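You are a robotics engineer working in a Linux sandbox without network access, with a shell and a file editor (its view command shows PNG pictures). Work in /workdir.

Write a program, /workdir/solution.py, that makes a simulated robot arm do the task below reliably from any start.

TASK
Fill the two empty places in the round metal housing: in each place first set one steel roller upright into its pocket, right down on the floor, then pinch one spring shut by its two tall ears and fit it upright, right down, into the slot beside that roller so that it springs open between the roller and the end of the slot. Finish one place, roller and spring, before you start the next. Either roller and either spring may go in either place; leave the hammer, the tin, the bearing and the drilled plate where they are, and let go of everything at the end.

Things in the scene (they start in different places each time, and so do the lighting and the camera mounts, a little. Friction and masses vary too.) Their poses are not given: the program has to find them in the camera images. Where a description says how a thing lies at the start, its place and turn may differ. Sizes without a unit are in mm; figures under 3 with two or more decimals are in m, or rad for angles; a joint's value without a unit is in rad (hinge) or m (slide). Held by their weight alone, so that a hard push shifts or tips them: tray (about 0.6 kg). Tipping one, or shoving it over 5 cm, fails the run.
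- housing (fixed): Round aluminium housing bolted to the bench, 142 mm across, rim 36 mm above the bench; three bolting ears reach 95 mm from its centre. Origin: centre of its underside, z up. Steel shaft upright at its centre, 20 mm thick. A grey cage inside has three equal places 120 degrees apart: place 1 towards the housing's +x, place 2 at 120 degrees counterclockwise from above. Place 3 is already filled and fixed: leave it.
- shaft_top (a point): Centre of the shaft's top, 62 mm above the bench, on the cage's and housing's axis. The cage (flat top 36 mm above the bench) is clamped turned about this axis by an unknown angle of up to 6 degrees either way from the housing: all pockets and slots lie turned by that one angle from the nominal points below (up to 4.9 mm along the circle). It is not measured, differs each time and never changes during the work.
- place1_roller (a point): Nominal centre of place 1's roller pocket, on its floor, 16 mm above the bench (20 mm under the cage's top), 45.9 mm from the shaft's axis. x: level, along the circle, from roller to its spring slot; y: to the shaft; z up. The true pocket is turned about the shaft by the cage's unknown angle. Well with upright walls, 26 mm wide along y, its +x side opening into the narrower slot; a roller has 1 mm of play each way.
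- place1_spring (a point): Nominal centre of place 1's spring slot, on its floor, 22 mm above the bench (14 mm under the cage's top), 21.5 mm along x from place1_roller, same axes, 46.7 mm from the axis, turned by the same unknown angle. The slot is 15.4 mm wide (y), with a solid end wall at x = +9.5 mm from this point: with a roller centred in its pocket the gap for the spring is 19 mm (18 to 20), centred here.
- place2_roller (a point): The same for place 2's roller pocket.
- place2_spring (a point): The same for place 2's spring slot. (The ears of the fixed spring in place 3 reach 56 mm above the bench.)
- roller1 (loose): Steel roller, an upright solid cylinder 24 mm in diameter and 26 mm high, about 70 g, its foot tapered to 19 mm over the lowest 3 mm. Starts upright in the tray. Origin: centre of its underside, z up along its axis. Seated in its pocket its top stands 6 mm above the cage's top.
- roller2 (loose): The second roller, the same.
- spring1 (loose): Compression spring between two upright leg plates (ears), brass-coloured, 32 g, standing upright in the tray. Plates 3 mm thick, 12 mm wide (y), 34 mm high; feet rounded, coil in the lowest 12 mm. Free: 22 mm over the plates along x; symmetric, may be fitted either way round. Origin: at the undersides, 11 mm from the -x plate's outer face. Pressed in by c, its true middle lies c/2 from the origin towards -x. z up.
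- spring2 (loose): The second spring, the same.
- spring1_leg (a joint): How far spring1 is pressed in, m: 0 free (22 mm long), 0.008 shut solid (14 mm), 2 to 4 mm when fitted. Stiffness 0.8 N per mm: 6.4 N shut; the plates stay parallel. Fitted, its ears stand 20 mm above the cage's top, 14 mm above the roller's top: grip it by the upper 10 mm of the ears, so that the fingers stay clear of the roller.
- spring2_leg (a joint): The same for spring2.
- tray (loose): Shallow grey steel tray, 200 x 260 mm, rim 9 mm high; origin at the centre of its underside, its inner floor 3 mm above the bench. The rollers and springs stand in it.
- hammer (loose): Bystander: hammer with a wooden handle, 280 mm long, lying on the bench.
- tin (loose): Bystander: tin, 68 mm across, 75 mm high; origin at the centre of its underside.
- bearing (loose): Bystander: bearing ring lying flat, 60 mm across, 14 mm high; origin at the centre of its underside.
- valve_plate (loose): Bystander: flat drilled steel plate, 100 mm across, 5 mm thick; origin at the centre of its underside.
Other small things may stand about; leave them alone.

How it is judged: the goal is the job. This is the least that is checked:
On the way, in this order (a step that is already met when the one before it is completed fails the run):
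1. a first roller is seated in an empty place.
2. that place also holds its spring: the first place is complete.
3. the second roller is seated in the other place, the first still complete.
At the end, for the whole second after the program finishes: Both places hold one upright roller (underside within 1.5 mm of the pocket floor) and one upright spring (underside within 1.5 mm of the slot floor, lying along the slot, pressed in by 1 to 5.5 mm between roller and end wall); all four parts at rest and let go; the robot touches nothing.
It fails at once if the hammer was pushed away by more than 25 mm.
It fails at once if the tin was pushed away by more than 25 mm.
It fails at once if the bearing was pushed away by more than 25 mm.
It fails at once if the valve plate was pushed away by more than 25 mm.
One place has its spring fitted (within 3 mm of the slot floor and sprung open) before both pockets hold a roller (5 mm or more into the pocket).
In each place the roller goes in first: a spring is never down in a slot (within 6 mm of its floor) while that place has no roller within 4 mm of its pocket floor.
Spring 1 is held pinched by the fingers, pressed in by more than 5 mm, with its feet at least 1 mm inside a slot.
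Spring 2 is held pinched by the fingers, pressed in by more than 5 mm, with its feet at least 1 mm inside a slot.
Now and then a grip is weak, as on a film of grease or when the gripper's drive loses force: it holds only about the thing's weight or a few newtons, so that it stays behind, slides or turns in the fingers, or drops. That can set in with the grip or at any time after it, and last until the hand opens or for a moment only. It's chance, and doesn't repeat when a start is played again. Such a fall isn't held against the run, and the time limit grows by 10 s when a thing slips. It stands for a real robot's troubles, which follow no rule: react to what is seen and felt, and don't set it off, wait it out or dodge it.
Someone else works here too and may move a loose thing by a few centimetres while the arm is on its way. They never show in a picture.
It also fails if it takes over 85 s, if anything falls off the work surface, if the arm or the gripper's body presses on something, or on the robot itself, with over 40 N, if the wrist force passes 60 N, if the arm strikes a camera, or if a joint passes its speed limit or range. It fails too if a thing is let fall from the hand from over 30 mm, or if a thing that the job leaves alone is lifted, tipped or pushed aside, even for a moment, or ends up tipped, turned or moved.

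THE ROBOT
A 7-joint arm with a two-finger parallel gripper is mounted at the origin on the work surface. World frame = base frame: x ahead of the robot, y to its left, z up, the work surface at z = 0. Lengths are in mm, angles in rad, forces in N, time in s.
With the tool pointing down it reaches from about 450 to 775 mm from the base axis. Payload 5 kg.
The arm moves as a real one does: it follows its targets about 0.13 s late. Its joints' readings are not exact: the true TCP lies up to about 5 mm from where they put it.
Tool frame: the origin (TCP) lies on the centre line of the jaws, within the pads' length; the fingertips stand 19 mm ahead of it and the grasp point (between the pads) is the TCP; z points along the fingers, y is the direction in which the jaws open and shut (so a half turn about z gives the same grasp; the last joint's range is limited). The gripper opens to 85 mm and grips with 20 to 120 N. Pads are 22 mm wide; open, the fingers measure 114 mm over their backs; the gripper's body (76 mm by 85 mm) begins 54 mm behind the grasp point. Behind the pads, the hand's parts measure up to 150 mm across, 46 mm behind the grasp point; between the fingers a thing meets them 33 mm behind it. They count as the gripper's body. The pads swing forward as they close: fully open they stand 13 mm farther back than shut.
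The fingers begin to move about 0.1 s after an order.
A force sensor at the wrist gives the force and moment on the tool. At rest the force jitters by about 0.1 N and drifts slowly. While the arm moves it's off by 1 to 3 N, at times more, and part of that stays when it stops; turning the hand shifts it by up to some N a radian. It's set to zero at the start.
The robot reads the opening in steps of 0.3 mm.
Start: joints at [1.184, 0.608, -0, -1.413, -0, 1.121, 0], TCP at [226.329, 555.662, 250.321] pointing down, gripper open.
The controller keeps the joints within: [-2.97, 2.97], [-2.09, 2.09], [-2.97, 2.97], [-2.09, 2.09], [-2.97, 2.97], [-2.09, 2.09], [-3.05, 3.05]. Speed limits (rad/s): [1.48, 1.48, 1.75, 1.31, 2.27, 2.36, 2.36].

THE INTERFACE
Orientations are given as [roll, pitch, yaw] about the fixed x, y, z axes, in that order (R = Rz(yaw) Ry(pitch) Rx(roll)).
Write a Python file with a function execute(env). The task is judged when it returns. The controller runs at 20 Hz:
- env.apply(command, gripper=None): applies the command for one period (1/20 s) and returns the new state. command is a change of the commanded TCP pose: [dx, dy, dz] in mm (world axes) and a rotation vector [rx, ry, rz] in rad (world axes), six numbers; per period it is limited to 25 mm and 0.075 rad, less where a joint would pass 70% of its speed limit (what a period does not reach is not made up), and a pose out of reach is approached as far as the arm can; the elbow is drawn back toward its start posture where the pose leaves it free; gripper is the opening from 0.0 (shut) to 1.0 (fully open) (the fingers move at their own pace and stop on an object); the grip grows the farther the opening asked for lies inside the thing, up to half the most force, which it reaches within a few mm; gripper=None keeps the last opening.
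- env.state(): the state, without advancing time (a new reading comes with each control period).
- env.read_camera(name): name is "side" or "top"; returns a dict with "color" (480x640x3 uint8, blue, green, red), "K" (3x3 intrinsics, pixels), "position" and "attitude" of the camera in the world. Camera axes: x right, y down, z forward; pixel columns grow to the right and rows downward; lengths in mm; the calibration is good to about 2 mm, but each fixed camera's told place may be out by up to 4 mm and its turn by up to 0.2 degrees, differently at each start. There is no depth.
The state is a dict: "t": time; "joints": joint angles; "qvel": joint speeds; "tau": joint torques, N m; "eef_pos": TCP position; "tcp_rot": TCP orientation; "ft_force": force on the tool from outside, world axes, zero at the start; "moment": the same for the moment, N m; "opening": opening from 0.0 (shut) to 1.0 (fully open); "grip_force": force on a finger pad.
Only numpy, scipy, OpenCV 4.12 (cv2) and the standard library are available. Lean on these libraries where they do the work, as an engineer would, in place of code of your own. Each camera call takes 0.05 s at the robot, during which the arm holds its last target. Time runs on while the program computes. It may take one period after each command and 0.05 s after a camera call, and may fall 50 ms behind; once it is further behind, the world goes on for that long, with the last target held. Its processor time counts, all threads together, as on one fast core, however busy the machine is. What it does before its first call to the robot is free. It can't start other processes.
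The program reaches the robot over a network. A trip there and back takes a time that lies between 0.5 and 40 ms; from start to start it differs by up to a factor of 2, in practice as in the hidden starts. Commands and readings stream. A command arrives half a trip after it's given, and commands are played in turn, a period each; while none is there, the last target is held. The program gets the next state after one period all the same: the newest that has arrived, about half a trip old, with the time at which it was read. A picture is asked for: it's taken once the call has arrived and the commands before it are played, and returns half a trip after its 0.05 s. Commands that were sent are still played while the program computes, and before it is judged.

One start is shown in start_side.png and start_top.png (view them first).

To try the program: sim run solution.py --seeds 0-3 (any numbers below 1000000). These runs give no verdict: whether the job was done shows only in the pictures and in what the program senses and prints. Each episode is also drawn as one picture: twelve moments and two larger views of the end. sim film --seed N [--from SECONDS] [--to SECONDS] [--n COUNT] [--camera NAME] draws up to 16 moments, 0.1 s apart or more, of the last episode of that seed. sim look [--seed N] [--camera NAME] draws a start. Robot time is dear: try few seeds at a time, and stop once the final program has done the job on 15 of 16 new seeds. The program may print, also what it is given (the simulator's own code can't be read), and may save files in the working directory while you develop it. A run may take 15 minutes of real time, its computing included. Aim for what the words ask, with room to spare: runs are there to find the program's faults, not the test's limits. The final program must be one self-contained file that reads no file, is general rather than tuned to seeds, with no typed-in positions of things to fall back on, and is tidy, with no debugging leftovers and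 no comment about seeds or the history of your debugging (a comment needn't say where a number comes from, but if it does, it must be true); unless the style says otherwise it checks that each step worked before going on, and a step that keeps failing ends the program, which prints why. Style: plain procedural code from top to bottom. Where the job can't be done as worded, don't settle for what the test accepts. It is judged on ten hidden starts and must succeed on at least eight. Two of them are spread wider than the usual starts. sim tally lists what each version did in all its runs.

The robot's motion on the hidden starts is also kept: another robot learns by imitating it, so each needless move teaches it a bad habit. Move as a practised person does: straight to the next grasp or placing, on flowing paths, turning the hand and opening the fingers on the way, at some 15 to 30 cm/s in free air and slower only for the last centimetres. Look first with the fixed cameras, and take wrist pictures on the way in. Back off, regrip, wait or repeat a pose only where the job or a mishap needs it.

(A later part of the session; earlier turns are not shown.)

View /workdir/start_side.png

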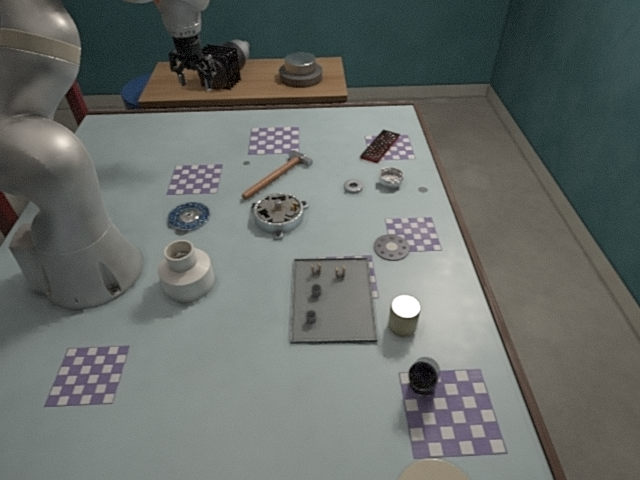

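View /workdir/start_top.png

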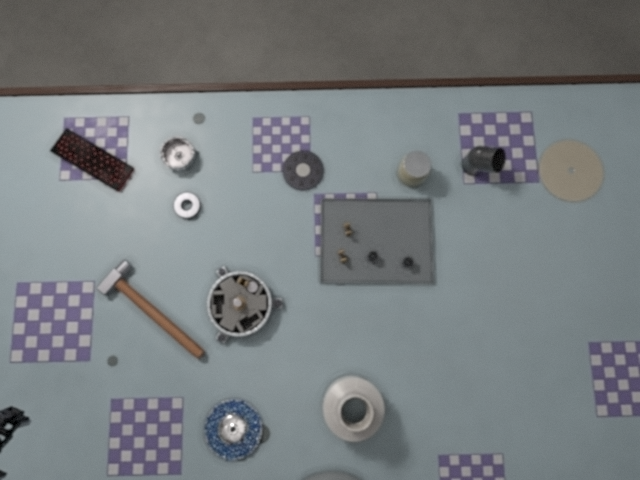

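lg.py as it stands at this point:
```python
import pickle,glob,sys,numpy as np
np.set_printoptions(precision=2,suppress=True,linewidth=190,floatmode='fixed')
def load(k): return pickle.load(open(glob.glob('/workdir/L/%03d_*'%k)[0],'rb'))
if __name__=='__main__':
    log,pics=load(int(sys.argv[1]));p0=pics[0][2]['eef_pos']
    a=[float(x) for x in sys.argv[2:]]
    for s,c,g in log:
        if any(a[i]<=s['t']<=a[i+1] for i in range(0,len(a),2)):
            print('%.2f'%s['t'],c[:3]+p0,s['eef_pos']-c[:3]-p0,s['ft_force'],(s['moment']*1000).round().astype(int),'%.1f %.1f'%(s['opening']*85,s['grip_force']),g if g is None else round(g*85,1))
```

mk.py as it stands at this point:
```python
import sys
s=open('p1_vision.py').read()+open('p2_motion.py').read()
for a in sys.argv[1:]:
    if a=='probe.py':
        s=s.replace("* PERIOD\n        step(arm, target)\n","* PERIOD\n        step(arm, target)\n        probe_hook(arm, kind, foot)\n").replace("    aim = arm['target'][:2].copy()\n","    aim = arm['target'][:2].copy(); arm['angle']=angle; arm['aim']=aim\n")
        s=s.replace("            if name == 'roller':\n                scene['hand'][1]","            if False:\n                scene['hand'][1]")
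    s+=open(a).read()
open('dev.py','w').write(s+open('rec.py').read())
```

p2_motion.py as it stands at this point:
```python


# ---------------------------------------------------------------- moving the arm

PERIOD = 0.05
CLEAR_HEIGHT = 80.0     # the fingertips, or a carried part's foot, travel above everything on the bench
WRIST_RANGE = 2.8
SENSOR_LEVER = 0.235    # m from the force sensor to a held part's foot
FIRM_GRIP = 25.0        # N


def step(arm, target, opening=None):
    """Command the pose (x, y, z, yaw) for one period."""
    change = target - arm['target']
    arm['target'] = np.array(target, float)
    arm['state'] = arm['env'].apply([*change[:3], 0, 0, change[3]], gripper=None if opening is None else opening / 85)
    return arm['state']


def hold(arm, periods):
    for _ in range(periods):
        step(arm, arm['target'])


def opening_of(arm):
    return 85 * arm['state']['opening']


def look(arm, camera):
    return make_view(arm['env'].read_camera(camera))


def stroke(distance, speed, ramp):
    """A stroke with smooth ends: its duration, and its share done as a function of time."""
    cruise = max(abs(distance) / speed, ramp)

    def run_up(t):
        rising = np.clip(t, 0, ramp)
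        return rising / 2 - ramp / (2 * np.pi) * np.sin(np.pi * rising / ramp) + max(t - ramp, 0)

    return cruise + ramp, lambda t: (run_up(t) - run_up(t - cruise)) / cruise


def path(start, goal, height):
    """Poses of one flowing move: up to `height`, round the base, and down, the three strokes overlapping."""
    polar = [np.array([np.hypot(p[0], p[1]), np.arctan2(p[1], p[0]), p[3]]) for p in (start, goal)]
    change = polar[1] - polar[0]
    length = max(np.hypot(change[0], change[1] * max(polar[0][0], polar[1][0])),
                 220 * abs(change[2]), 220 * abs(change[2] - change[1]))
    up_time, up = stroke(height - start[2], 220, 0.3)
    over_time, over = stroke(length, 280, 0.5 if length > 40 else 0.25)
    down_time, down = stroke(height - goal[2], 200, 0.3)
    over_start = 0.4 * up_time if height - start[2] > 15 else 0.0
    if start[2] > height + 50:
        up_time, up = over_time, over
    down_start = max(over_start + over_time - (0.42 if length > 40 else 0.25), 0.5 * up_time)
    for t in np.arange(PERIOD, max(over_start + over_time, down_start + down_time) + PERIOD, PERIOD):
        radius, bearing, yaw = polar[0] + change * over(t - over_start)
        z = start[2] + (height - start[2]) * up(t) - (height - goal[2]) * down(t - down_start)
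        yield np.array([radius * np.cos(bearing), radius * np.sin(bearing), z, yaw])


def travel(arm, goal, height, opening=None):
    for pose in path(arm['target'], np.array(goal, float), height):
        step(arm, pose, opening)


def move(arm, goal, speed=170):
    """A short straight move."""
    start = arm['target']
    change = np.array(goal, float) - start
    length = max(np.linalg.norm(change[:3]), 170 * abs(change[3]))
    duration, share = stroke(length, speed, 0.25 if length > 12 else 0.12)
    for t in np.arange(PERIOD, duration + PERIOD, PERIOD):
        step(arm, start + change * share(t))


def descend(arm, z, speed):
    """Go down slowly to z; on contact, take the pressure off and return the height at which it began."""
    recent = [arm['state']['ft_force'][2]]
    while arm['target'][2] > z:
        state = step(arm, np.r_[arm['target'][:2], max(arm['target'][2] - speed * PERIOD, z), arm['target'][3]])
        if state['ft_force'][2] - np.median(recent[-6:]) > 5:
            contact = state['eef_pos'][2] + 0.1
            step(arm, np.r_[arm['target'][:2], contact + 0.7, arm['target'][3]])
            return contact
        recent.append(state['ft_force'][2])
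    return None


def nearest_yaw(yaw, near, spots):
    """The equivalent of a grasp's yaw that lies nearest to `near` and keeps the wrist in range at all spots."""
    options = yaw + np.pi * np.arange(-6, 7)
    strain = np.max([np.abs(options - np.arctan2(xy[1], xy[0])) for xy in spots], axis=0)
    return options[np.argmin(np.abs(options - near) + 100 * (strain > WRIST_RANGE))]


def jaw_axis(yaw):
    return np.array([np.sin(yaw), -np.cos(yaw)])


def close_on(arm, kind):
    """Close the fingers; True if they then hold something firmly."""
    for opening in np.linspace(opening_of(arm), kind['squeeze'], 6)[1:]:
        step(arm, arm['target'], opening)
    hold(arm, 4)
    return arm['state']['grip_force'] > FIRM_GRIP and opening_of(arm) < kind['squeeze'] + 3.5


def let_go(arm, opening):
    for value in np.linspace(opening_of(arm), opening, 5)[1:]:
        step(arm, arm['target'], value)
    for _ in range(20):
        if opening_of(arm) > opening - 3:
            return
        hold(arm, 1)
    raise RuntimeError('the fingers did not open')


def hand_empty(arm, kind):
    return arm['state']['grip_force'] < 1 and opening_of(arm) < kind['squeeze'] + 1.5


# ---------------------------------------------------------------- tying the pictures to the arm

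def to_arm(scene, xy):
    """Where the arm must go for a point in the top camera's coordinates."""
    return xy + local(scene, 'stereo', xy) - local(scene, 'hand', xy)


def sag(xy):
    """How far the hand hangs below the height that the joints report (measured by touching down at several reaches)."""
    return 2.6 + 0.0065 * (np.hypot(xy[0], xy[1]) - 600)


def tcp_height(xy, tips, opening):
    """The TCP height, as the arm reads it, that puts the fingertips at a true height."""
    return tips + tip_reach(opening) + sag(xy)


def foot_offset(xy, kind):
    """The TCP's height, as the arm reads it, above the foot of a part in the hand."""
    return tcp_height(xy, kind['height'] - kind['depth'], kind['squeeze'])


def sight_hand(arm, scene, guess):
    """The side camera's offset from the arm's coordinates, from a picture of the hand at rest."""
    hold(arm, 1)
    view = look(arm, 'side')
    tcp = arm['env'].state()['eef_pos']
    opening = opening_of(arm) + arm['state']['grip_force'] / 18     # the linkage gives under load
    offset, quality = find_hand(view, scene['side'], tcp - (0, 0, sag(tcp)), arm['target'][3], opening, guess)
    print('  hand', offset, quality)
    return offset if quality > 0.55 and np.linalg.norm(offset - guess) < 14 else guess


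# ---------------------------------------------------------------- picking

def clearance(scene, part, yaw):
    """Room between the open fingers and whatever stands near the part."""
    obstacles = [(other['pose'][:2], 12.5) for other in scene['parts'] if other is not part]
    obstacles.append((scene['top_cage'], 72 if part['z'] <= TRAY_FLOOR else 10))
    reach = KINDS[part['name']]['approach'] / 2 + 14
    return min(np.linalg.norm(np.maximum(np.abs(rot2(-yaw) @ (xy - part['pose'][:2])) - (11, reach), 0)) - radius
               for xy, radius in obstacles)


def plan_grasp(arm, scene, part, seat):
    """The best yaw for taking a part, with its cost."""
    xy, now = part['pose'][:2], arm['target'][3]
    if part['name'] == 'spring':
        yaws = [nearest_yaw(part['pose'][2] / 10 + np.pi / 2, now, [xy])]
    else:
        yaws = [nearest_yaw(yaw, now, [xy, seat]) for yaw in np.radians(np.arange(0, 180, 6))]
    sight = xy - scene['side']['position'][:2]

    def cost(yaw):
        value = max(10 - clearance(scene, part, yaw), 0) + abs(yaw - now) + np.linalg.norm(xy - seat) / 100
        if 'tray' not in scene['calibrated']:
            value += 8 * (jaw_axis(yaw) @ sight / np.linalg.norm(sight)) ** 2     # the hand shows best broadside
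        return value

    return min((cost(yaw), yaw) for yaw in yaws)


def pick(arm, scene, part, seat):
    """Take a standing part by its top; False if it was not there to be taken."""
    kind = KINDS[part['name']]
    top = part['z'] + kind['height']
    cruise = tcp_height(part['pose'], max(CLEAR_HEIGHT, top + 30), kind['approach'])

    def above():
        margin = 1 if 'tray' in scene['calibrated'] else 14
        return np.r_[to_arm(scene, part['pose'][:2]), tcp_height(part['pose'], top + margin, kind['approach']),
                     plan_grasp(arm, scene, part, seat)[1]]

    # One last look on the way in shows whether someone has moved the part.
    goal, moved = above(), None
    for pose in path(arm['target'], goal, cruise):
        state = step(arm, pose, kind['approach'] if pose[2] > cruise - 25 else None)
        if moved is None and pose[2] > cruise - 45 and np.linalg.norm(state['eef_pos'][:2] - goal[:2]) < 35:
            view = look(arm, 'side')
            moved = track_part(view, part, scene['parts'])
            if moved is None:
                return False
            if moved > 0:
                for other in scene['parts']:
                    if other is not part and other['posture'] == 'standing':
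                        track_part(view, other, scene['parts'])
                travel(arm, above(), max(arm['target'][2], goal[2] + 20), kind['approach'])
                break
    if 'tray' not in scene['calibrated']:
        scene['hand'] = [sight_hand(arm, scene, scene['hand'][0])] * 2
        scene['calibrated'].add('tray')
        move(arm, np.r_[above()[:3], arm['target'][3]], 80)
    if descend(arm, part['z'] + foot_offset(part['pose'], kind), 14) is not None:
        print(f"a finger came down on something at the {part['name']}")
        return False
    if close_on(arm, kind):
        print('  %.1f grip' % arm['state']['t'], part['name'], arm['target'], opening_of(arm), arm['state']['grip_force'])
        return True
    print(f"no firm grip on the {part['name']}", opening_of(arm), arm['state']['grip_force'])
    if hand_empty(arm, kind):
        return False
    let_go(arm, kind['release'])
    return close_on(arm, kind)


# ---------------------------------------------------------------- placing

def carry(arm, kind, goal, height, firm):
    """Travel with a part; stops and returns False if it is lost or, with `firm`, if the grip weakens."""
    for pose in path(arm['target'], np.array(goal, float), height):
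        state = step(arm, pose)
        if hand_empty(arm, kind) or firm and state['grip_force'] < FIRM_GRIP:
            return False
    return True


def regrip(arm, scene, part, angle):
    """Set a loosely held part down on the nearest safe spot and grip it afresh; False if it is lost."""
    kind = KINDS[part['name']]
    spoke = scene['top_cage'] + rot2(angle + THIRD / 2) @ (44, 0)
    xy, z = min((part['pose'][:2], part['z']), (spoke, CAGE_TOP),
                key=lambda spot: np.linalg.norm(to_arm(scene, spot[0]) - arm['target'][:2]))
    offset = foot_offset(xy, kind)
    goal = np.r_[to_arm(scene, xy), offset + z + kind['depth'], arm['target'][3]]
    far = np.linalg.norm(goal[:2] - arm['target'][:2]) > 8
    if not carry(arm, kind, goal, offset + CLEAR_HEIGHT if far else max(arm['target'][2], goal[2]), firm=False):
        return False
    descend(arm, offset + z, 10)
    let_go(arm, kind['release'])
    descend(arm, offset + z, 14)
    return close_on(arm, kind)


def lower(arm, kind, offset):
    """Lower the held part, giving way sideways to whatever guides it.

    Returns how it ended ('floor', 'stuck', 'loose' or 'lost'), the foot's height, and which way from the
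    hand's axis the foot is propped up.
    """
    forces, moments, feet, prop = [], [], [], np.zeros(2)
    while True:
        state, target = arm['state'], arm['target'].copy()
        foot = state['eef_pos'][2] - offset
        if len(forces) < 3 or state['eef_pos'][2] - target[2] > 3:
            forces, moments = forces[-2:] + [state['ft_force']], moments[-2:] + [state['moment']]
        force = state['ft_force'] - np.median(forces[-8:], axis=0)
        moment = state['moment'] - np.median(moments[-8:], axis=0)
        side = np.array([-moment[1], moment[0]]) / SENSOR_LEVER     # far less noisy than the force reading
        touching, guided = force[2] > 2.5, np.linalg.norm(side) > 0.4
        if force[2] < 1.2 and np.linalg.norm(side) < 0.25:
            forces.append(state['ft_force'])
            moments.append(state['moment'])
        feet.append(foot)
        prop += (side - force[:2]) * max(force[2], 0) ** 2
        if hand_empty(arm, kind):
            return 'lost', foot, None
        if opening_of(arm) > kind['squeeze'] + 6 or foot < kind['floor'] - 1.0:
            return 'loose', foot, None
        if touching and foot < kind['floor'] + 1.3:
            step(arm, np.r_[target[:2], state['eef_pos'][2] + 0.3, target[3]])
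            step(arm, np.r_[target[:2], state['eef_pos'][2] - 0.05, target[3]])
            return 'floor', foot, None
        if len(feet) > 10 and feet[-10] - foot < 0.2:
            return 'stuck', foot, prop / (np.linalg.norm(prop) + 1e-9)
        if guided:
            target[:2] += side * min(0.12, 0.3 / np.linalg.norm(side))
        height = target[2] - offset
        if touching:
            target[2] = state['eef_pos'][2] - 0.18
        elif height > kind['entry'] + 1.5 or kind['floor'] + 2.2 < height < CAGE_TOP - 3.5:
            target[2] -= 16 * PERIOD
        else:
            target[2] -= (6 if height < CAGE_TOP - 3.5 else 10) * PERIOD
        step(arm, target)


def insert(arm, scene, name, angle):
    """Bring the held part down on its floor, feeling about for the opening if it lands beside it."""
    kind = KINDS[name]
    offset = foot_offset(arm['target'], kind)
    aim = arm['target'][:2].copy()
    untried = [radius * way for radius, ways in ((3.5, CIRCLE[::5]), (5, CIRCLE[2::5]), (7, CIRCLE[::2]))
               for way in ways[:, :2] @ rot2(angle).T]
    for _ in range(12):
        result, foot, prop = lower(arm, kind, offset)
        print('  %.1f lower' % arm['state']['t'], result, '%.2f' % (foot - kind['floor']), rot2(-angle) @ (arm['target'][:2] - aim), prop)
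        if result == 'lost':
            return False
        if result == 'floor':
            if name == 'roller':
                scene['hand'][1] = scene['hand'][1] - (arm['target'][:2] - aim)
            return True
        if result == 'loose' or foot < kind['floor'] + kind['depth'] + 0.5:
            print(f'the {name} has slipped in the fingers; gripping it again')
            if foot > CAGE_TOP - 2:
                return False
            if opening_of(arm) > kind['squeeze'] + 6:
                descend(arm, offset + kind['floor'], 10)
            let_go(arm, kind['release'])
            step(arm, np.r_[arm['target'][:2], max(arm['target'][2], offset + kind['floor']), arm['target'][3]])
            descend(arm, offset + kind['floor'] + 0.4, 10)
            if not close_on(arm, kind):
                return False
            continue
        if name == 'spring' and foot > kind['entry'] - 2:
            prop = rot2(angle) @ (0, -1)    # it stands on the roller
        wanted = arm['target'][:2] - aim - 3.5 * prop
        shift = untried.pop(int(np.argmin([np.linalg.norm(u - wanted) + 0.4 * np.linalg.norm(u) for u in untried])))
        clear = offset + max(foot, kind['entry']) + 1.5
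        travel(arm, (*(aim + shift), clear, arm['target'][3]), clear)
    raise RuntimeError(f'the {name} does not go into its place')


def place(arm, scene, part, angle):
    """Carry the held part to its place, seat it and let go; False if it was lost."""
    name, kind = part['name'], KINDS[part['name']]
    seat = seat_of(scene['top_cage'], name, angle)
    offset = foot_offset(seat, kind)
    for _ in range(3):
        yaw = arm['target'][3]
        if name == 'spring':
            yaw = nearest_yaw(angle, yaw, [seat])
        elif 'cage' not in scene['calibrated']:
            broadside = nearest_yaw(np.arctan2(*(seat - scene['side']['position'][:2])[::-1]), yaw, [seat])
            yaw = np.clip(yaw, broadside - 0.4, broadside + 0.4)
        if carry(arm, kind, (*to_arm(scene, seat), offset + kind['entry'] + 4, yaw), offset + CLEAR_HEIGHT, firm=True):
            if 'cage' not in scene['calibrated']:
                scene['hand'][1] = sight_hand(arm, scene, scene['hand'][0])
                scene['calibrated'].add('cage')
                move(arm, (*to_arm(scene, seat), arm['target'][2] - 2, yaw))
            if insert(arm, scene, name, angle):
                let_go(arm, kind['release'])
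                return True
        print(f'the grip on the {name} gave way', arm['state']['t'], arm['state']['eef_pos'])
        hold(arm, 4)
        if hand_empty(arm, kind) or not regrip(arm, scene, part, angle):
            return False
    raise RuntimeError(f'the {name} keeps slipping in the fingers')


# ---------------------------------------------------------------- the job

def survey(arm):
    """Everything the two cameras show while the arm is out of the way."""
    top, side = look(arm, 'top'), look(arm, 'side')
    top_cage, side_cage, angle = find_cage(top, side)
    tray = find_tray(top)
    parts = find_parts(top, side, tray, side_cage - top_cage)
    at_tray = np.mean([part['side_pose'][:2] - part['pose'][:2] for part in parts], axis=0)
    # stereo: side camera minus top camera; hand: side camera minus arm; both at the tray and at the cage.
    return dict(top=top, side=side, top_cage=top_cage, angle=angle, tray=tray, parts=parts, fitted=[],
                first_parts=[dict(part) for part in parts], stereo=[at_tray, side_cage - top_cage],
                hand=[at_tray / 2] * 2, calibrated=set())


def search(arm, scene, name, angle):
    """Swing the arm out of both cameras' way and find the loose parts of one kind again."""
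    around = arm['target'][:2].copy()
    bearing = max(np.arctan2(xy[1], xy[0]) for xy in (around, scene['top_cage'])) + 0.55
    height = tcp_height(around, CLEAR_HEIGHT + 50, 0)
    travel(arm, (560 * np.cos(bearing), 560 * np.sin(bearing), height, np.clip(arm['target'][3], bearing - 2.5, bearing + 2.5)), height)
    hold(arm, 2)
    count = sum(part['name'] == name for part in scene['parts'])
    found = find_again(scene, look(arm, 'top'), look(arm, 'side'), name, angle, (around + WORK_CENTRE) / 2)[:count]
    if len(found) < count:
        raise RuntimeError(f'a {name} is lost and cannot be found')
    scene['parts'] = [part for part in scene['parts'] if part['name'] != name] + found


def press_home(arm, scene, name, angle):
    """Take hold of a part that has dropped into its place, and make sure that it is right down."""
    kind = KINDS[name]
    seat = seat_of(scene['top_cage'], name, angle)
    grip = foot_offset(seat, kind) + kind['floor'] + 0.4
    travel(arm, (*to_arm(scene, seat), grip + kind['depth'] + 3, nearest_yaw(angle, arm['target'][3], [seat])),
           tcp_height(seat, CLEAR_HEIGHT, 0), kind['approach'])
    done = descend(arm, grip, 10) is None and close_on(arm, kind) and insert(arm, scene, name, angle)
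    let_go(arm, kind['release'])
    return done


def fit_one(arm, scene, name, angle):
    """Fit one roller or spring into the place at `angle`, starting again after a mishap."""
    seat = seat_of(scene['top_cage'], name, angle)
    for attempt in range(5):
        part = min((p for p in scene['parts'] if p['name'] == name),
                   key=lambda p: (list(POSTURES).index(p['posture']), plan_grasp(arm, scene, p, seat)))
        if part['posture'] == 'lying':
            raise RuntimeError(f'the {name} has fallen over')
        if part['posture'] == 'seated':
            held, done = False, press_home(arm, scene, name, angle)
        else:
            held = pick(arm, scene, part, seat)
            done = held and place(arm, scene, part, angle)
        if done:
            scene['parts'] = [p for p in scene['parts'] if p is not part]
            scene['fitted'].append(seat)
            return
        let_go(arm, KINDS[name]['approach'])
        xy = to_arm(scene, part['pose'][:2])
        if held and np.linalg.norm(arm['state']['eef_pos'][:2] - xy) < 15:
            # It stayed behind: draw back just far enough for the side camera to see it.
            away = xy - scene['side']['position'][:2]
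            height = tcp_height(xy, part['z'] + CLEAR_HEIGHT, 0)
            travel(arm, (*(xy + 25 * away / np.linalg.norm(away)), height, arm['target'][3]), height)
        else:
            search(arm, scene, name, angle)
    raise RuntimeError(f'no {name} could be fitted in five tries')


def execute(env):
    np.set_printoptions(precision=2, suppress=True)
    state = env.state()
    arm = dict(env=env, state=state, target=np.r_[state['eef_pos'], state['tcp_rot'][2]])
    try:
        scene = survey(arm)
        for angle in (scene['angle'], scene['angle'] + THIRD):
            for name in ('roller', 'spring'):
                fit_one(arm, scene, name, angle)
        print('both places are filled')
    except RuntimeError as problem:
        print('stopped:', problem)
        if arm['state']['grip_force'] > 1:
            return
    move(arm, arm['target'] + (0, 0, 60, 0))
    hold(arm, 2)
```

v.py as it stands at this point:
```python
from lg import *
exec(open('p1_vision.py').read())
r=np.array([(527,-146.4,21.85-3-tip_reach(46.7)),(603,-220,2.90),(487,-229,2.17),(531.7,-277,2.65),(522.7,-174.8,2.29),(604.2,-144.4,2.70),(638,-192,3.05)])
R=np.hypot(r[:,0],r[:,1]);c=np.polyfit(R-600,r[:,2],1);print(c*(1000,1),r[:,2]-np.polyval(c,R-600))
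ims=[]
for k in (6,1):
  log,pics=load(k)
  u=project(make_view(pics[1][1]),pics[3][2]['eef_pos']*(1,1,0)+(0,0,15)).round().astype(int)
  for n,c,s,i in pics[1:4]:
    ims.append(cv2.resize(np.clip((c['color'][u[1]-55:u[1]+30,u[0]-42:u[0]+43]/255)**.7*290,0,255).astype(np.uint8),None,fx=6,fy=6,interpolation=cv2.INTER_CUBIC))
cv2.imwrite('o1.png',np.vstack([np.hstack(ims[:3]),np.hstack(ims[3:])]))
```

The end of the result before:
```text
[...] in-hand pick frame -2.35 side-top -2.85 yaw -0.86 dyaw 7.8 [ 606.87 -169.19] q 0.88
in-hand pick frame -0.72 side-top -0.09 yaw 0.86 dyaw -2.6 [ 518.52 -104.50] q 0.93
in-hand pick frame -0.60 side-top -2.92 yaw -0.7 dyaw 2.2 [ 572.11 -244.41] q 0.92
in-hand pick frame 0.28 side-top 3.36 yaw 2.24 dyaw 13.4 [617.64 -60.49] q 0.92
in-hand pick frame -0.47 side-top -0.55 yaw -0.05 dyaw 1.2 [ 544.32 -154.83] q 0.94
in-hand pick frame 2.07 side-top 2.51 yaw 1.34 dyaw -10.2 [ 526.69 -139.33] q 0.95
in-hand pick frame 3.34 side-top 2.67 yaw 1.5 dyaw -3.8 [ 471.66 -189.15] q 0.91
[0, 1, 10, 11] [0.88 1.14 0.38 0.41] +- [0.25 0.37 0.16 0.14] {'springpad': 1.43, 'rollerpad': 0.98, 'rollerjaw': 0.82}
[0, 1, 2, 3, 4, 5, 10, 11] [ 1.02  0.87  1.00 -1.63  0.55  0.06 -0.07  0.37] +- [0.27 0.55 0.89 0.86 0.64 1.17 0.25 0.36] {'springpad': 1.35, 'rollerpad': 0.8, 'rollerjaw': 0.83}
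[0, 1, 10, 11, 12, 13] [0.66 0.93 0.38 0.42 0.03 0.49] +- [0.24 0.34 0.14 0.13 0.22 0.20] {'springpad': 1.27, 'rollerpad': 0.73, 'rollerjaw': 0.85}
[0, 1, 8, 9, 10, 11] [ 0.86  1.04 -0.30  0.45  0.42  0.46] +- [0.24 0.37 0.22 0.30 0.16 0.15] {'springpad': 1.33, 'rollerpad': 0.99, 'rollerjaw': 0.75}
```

```bash
cd /workdir; python3 - <<'E'
s=open('p2_motion.py').read()
s=s.replace('''def sag(xy):''','''def grasp_point(scene, part):
    """Where the arm must go for a part, both cameras having a say."""
    xy = part['pose'][:2]
    return to_arm(scene, xy) + 0.4 * (part['side_pose'][:2] - xy - local(scene, 'stereo', xy))


def sag(xy):''')
s=s.replace("return np.r_[to_arm(scene, part['pose'][:2]), tcp_height","return np.r_[grasp_point(scene, part), tcp_height")
s=s.replace("scene['hand'][1] = sight_hand(arm, scene, scene['hand'][0])","scene['hand'][1] = sight_hand(arm, scene, scene['hand'][0]) - CAGE_AIM")
s=s.replace("FIRM_GRIP = 25.0        # N\n","FIRM_GRIP = 25.0        # N\nCAGE_AIM = np.array([0.8, 1.0])     # mean offset of the pockets as felt from the pockets as seen\n")
s=s.replace("scene['hand'][1] - (arm['target'][:2] - aim)","scene['hand'][1] - 0.6 * (arm['target'][:2] - aim)")
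s=s.replace('''    hold(arm, 4)
    return arm['state']['grip_force'] > FIRM_GRIP''','''    hold(arm, 4)
    arm['grip'] = arm['state']['grip_force']
    return arm['grip'] > FIRM_GRIP''')
s=s.replace('''        if touching:
            target[2] = state['eef_pos'][2] - 0.18
        elif height > kind['entry'] + 1.5 or kind['floor'] + 2.2 < height < CAGE_TOP - 3.5:
            target[2] -= 16 * PERIOD
''','''        slid = state['grip_force'] < arm['grip'] - 4    # then the foot hangs lower than reckoned
        if touching:
            target[2] = state['eef_pos'][2] + (0.3 if force[2] > 12 else -0.18)
        elif not slid and (height > kind['entry'] + 1.5 or kind['floor'] + 2.2 < height < CAGE_TOP - 3.5):
            target[2] -= 14 * PERIOD
''').replace("(6 if height < CAGE_TOP - 3.5 else 10)","(7 if height < CAGE_TOP - 3.5 else 10)")
open('p2_motion.py','w').write(s)
E
cat > drop.py <<'E'
_carry=carry; _n=[0]
def carry(arm, kind, goal, height, firm):
    key=(kind['floor'],len(arm.setdefault('seen',[])))
    when=DROPS[_n[0]] if firm and _n[0]<len(DROPS) else None
    _n[0]+=firm
    if when is None: return _carry(arm,kind,goal,height,firm)
    env=arm['env'];ap=env.apply;c=[0];n=len(list(path(arm['target'],np.array(goal,float),height)));k=int(when*n)
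    def apply(cmd,gripper=None):
        c[0]+=1
        if c[0]==k: gripper=24.5/85
        if c[0]==k+3: gripper=kind['squeeze']/85; env.apply=ap
        return ap(cmd,gripper=gripper)
    env.apply=apply
    return _carry(arm,kind,goal,height,firm)
E
echo "DROPS=[.45,None,.3,None,.7,None,.55]" > cfg.py; python3 mk.py cfg.py drop.py; sim run dev.py --seeds 13-14
```

```text
seed 13: ran (39.88 s, 2.49 s of it while the program computed)
  peaks (forces smoothed over 0.04 s; joint_speed as a share of its limit): {'wrist_N': 17.06, 'joint_speed': 0.49}
  printed:
      track roller 1.00 at 0.0 (max 1.00)
      hand [-5.51 -0.88] 0.9215620653655856
      6.3 grip roller [ 475.03 -206.     45.04    1.68] 20.101405152224824 52.420728175202385
    the grip on the roller gave way 7.2167 [ 527.11 -151.77  122.58]
       cand seated 16.0 [616.23  -1.95  62.43   4.86  -7.28] -1.28 -2.33 apart 5.8
       cand standing 0.0 [222.23 227.72   0.    -0.61 -17.68] -0.27 -1.02 apart 5.2
       cand standing 3.0 [ 530.93 -267.74    0.     -1.24  -21.18] 0.97 0.97 apart 1.0
       cand lying 3.0 [ 530.86 -269.92    0.09   -1.05  -21.42] 0.95 0.96 apart 1.2
       cand standing 3.0 [ 579.98 -183.85    0.     -7.64  -17.51] 0.80 0.78 apart 1.3
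       cand lying 3.0 [ 577.75 -184.8    11.71   -1.05  -21.42] 0.74 0.73 apart 5.9
       cand standing 0.0 [151.45 152.97   0.     6.55 -20.37] -0.12 0.26 apart 19.9
       cand standing 0.0 [407.24 337.1    0.     5.64 -41.74] -0.30 0.18 apart 24.3
      track roller 1.00 at 0.0 (max 1.00)
      14.8 grip roller [ 530.71 -268.33   45.54    1.68] 20.101405152224824 51.67569668032229
      hand [-4.3  -1.02] 0.8857474693012533
      19.2 lower floor 0.22 [0.54 0.01] None
      track spring 1.00 at 0.0 (max 1.00)
      23.2 grip spring [ 475.44 -346.65   49.82   -0.29] 10.64192037470726 51.57475411891937
    the grip on the spring gave way 24.0667 [ 508.86 -308.37  126.8 ]
       cand seated 22.0 [632.17  -0.94  62.14  -1.05 -21.42] 0.13 0.08 apart 4.3
       cand standing 3.0 [ 561.6  -240.12    9.13   -1.05  -21.42] 0.87 0.92 apart 0.5
       cand lying 3.0 [ 555.75 -236.23   10.52   -1.05  -21.42] 0.66 0.80 apart 7.4
       cand standing 0.0 [195.46 259.3    3.84  -1.05 -21.42] 0.31 0.40 apart 8.0
       cand lying 0.0 [193.21 263.22  11.96  -1.05 -21.42] 0.30 0.28 apart 7.2
       cand standing 0.0 [167.09 238.09  12.93  -1.05 -21.42] 0.21 0.11 apart 5.0
       cand lying 0.0 [177.02 232.58  -4.43  -1.05 -21.42] 0.05 -0.47 apart 5.7
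       cand standing 0.0 [207.26 264.65   9.51  -1.05 -21.42] 0.19 0.05 apart 3.8
       cand lying 0.0 [212.28 254.13  50.6   -1.05 -21.42] -0.10 -0.57 apart 3.8
       cand standing 0.0 [161.05 209.32  13.67  -1.05 -21.42] 0.11 -0.05 apart 3.5
      track spring 1.00 at 0.0 (max 1.00)
    no firm grip on the spring 9.459484777517565 0.0
       cand seated 22.0 [637.05  -1.16  62.46  -1.05 -21.42] 0.07 0.10 apart 0.2
       cand standing 0.0 [162.89 206.96  17.86  -1.05 -21.42] 0.06 -0.24 apart 2.7
       cand standing 0.0 [203.03 246.81  15.77  -1.05 -21.42] 0.30 0.36 apart 6.3
       cand lying 0.0 [198.9  248.36  51.17  -1.05 -21.42] -0.14 -0.78 apart 5.7
       cand standing 3.0 [ 561.67 -240.16    9.16   -1.05  -21.42] 0.87 0.92 apart 0.6
       cand lying 3.0 [ 555.81 -236.02   10.78   -1.05  -21.42] 0.67 0.80 apart 7.2
       cand standing 0.0 [190.7  232.06  11.23  -1.05 -21.42] 0.27 0.11 apart 3.4
       cand lying 0.0 [184.99 235.03  23.17  -1.05 -21.42] -0.08 -0.49 apart 8.1
       cand standing 0.0 [222.94 280.46   2.81  -1.05 -21.42] -0.11 -0.07 apart 13.5
    stopped: a spring is lost and cannot be found
    log 14 425222
seed 14: ran (38.38 s, 2.05 s of it while the program computed)
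  peaks (forces smoothed over 0.04 s; joint_speed as a share of its limit): {'wrist_N': 10.44, 'joint_speed': 0.48}
  printed:
      track roller 0.99 at 0.0 (max 0.99)
      hand [-3.86 -4.32] 0.8343012249870041
      6.4 grip roller [ 574.36 -240.53   45.69    1.47] 20.101405152224824 52.04964964650571
    the grip on the roller gave way 7.3583 [ 609.37 -147.01  122.72]
       cand seated 16.0 [625.96  43.57  38.71  -2.99   3.09] -2.70 -4.72 apart 7.2
       cand standing 3.0 [ 571.19 -299.53    0.    -13.43    3.92] 0.95 0.93 apart 0.9
       cand lying 3.0 [ 569.87 -300.22    9.63  -13.36    3.66] 0.90 0.88 apart 2.6
       cand standing 0.0 [612.24 -79.26   0.     0.61   0.04] 0.09 0.64 apart 16.4
       cand standing 0.0 [238.01 221.46   0.   -31.08  -7.31] 0.26 0.49 apart 11.9
       cand lying 0.0 [233.15 211.83  38.69 -13.36   3.66] 0.19 0.36 apart 13.8
       cand standing 3.0 [ 588.17 -180.24    0.     -7.47   -0.16] 0.70 0.68 apart 4.7
       cand lying 3.0 [ 589.52 -180.06   -0.33  -13.36    3.66] 0.70 0.67 apart 3.7
       cand standing 3.0 [ 619.37 -289.68    0.     -6.64    3.68] 0.66 0.63 apart 2.5
       cand lying 3.0 [ 620.01 -289.65   10.01  -13.36    3.66] 0.58 0.56 apart 5.8
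      track roller 0.99 at 0.0 (max 0.99)
      15.2 grip roller [ 575.79 -301.31   45.87    1.05] 20.101405152224824 51.211193923372775
      hand [-3.14 -5.83] 0.8750924054956898
      19.8 lower floor 0.36 [-0.    1.04] None
      track spring 1.00 at 0.0 (max 1.00)
      23.4 grip spring [ 626.54 -291.34   50.46    0.66] 10.64192037470726 51.64898157119751
    the grip on the spring gave way 24.2417 [ 635.16 -244.98  126.68]
       cand seated 22.0 [610.92  28.37  39.35 -13.36   3.66] 0.20 0.35 apart 5.5
       cand standing 0.0 [200.79 183.82  18.19 -13.36   3.66] 0.04 -0.30 apart 6.4
       cand standing 0.0 [249.03 258.2   25.43 -13.36   3.66] 0.12 0.04 apart 2.3
       cand standing 0.0 [196.85 252.46  18.62 -13.36   3.66] -0.29 -0.91 apart 2.3
       cand standing 3.0 [ 629.7  -160.35   16.21  -13.36    3.66] 0.85 0.88 apart 0.9
       cand lying 3.0 [ 623.83 -158.37   11.74  -13.36    3.66] 0.58 0.67 apart 7.5
       cand standing 0.0 [242.2  225.17   3.07 -13.36   3.66] 0.19 0.52 apart 15.3
       cand lying 0.0 [240.24 228.16  52.4  -13.36   3.66] 0.47 0.45 apart 7.5
      track spring 1.00 at 0.0 (max 1.00)
    no firm grip on the spring 9.459484777517565 0.0
       cand seated 22.0 [607.67  27.11  34.62 -13.36   3.66] 0.18 0.28 apart 4.8
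       cand standing 0.0 [201.41 181.02  17.35 -13.36   3.66] 0.03 -0.22 apart 7.2
       cand standing 0.0 [198.38 248.59  17.64 -13.36   3.66] -0.14 -0.69 apart 0.9
       cand standing 0.0 [253.5  252.98  24.15 -13.36   3.66] 0.05 -0.12 apart 1.2
       cand standing 3.0 [ 629.69 -160.52   15.88  -13.36    3.66] 0.85 0.88 apart 1.3
       cand lying 3.0 [ 624.4  -158.89   11.89  -13.36    3.66] 0.56 0.67 apart 8.0
       cand standing 0.0 [243.5  222.85   1.77 -13.36   3.66] 0.14 0.51 apart 16.6
    stopped: a spring is lost and cannot be found
    log 15 422354
seed 13 drawn, picture: /workdir/pics/film_26_13.png
seed 14 drawn, picture: /workdir/pics/film_26_14.png
2 run
```

```bash
cd /workdir; cat > sv.py <<'E'
from lg import *
import cv2
exec(open('p1_vision.py').read())
rows=[]
for k in map(int,sys.argv[1:]):
  log,pics=load(k);r=[]
  for j,(n,c,s,i) in enumerate(pics):
    if n=='top' and len(r)<3:
      ims=[]
      for cc in (c,pics[j+1][1]):
        v=make_view(cc);im=rectify(v,cc['color'],(560,-100),10,300,1.0,-np.pi/2)[::-1][50:-50];ims.append(np.clip((im/255)**.8*300,0,255).astype(np.uint8))
      im=np.vstack(ims);cv2.putText(im,'%d %.1f'%(k,s['t']),(5,20),0,.6,(0,255,255));r.append(im)
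  r+=[r[0]*0]*(3-len(r));rows.append(np.hstack(r))
cv2.imwrite('o1.png',np.vstack(rows))
E
python3 sv.py 14 15
```

View /workdir/o1.png

View /workdir/pics/film_26_13.png

```text
Traceback (most recent call last):
  File "/workdir/sv.py", line 11, in <module>
    v=make_view(cc);im=rectify(v,cc['color'],(560,-100),10,300,1.0,-np.pi/2)[::-1][50:-50];ims.append(np.clip((im/255)**.8*300,0,255).astype(np.uint8))
                       ~~~~~~~^^^^^^^^^^^^^^^^^^^^^^^^^^^^^^^^^^^^^^^^^^^^^^
  File "<string>", line 60, in rectify
ValueError: all the input array dimensions except for the concatenation axis must match exactly, but along dimension 0, the array at index 0 has size 2 and the array at index 1 has size 1
```

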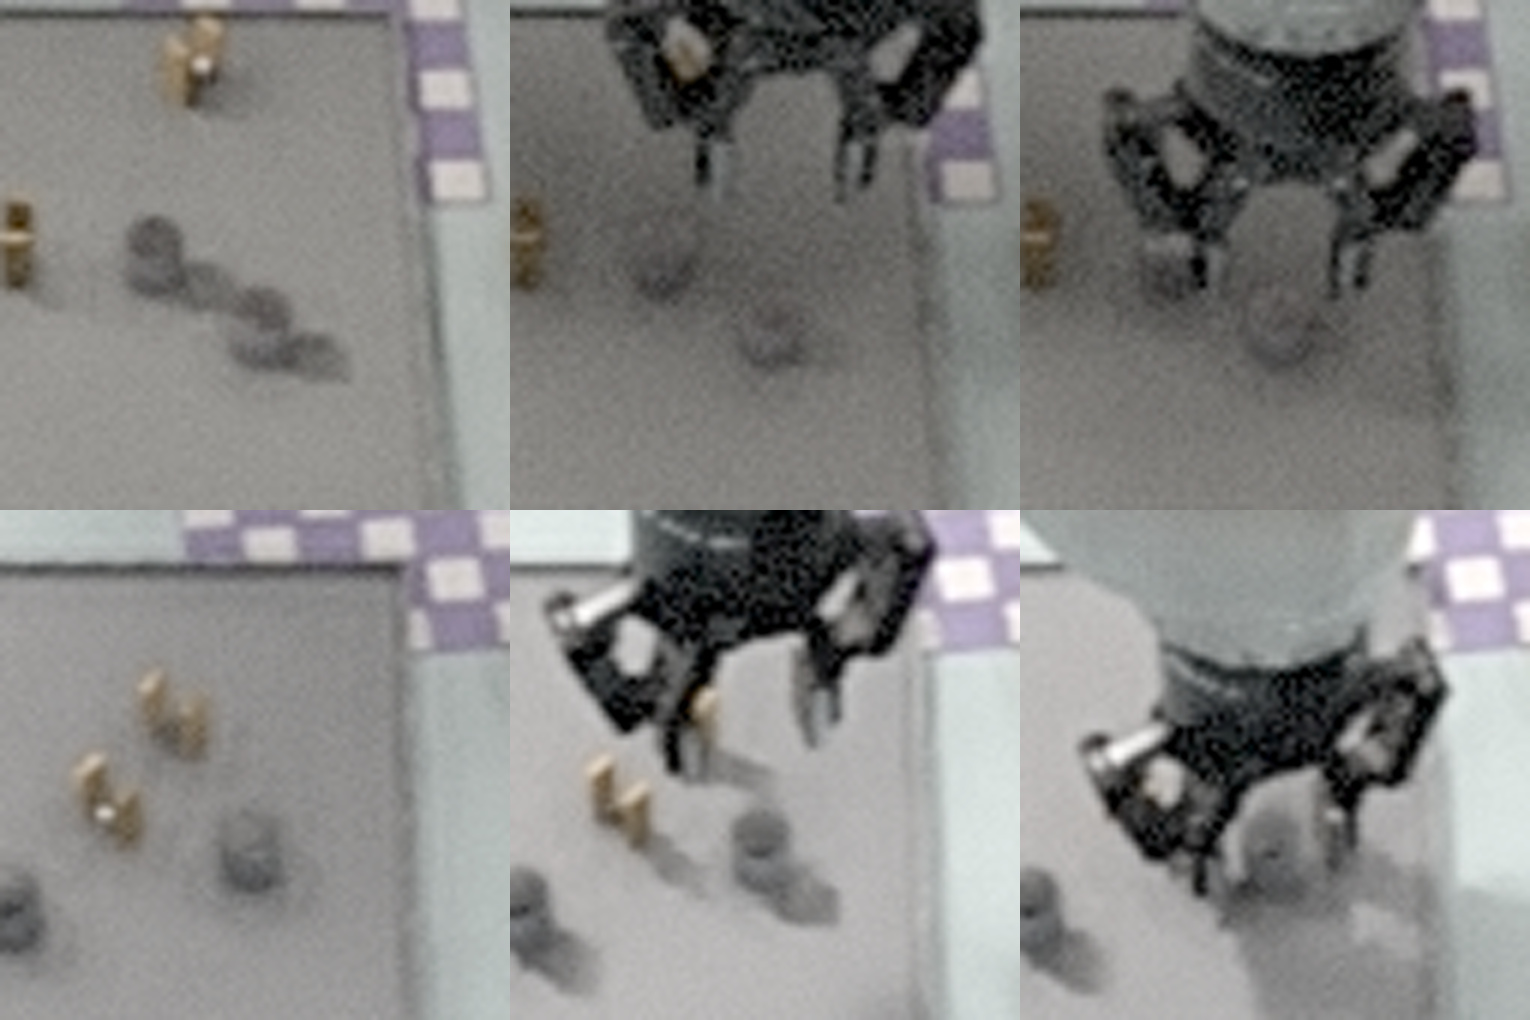

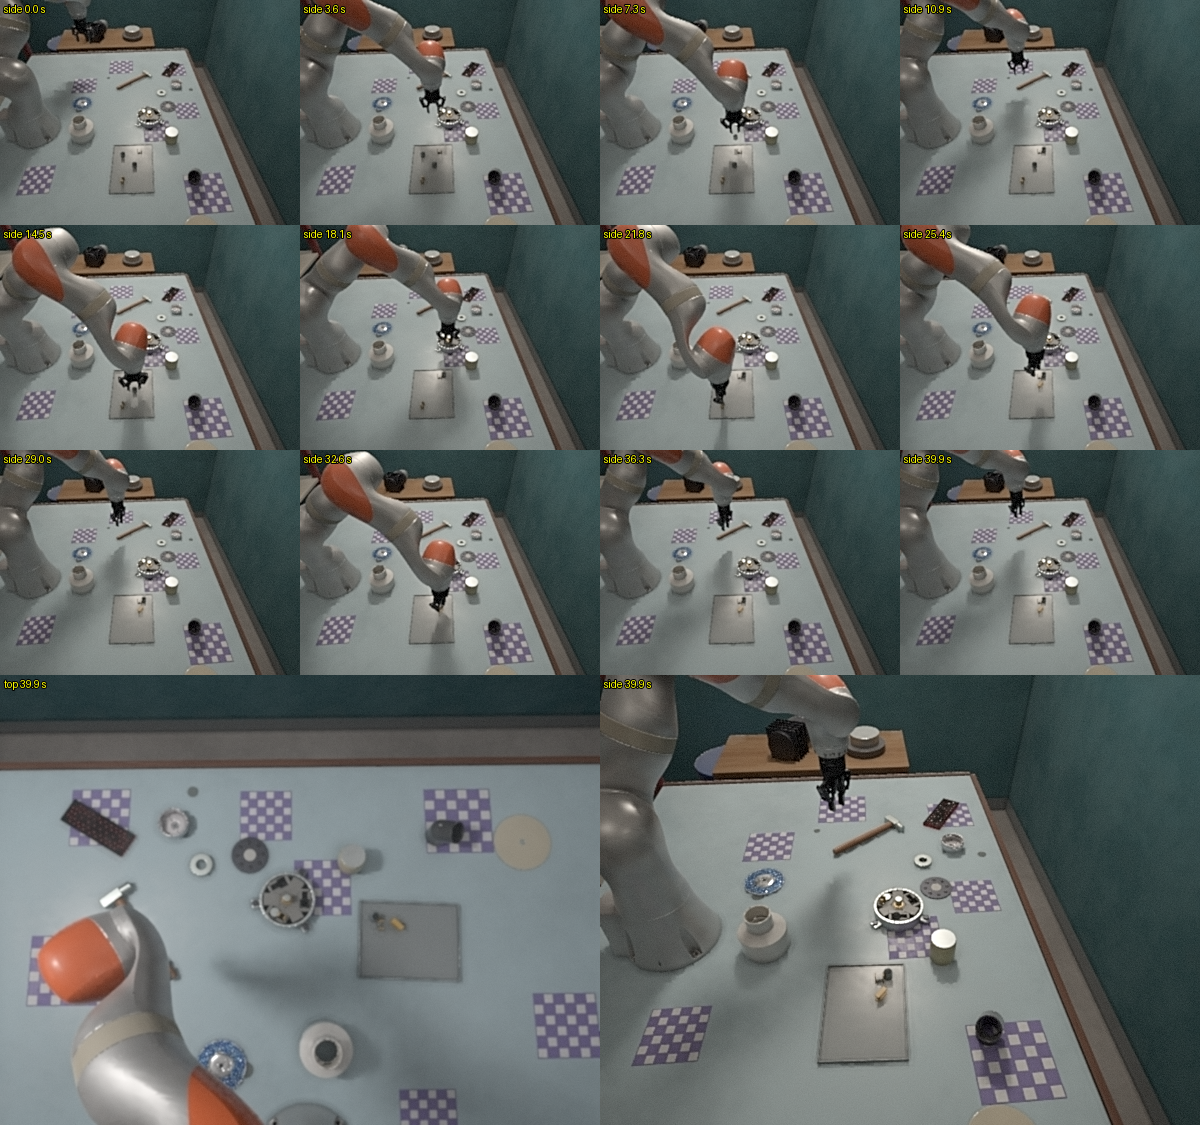

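```bash
cd /workdir; sed -i 's/(560,-100),10,300,1.0,-np.pi\/2)\[::-1\]\[50:-50\]/np.array((570.,-160)),10,200,.66,-np.pi\/2)[::-1][70:-70]/' sv.py; python3 sv.py 14 15
```

View /workdir/o1.png

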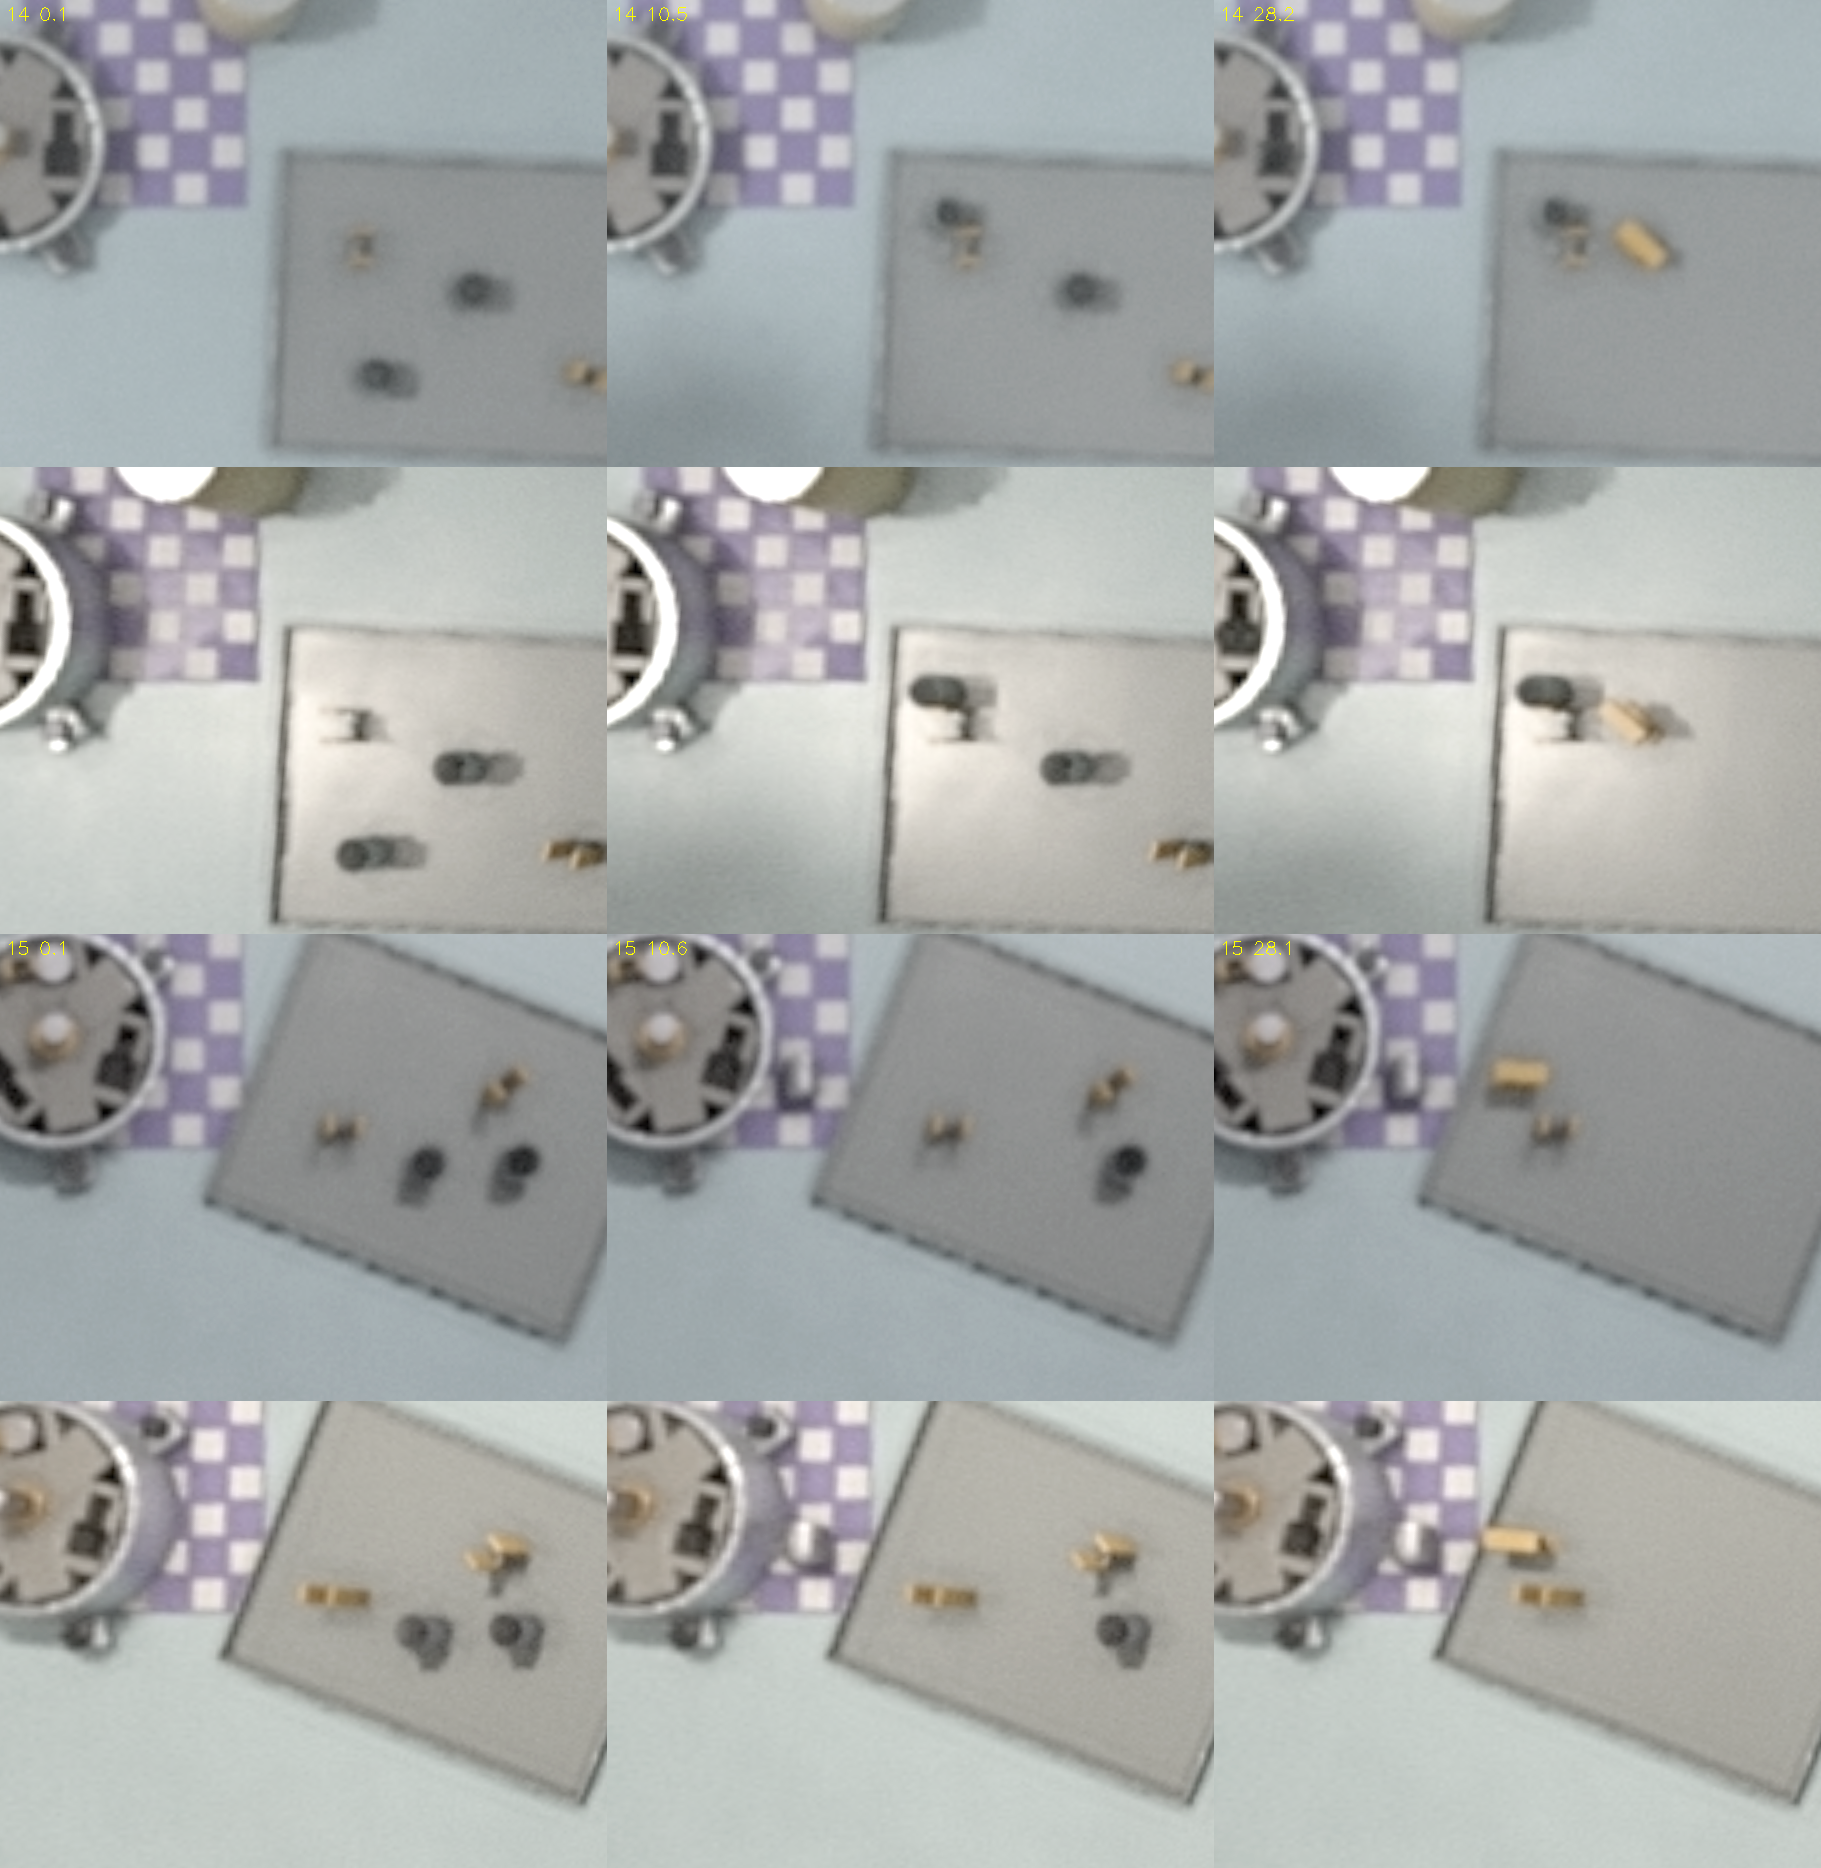

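```bash
cd /workdir; cat > ev.py <<'E'
from lg import *
for k in map(int,sys.argv[1:]):
    log,pics=load(k);g=[x[0]['grip_force'] for x in log];last=-99
    for i in range(3,len(log)-8):
        if g[i-1]>44 and g[i]<g[i-1]-3 and all(x[2] is None for x in log[i-4:i+1]) and i>last+10 and log[i-1][0]['ft_force'][2]<10:
            last=i;print(k,'t %.1f'%log[i][0]['t'],log[i][0]['eef_pos'],[('%.1f/%.0f'%(x[0]['opening']*85,x[0]['grip_force'])) for x in log[i-2:i+14]])
E
python3 ev.py $(seq 0 15)
```

```text
1 t 7.9 [ 603.00 -221.94   46.78] ['20.1/50', '20.1/50', '21.3/23', '22.8/6', '21.9/0', '19.2/0', '18.9/0', '18.9/0', '18.9/0', '18.9/0', '18.9/0', '18.9/0', '18.9/0', '18.9/0', '18.9/0', '18.9/0']
11 t 34.5 [481.35 100.95  67.73] ['20.1/51', '20.1/51', '22.2/16', '22.8/8', '20.1/27', '19.5/30', '19.5/30', '19.5/30', '19.5/30', '19.5/30', '19.5/30', '19.5/30', '19.5/30', '19.5/30', '19.5/30', '19.5/30']
12 t 5.9 [ 611.83 -105.89   46.18] ['20.1/52', '20.1/52', '22.8/10', '23.1/6', '23.1/3', '20.1/1', '18.9/0', '18.9/0', '18.9/0', '22.5/0', '27.8/0', '32.8/0', '38.1/0', '39.9/0', '39.9/0', '39.9/0']
12 t 31.7 [ 580.40 -145.58  109.84] ['20.1/51', '20.1/51', '22.5/13', '23.1/7', '20.4/38', '19.8/42', '19.8/42', '19.8/42', '19.8/42', '19.8/42', '19.8/42', '19.8/42', '19.8/42', '19.8/42', '19.8/42', '19.8/42']
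```

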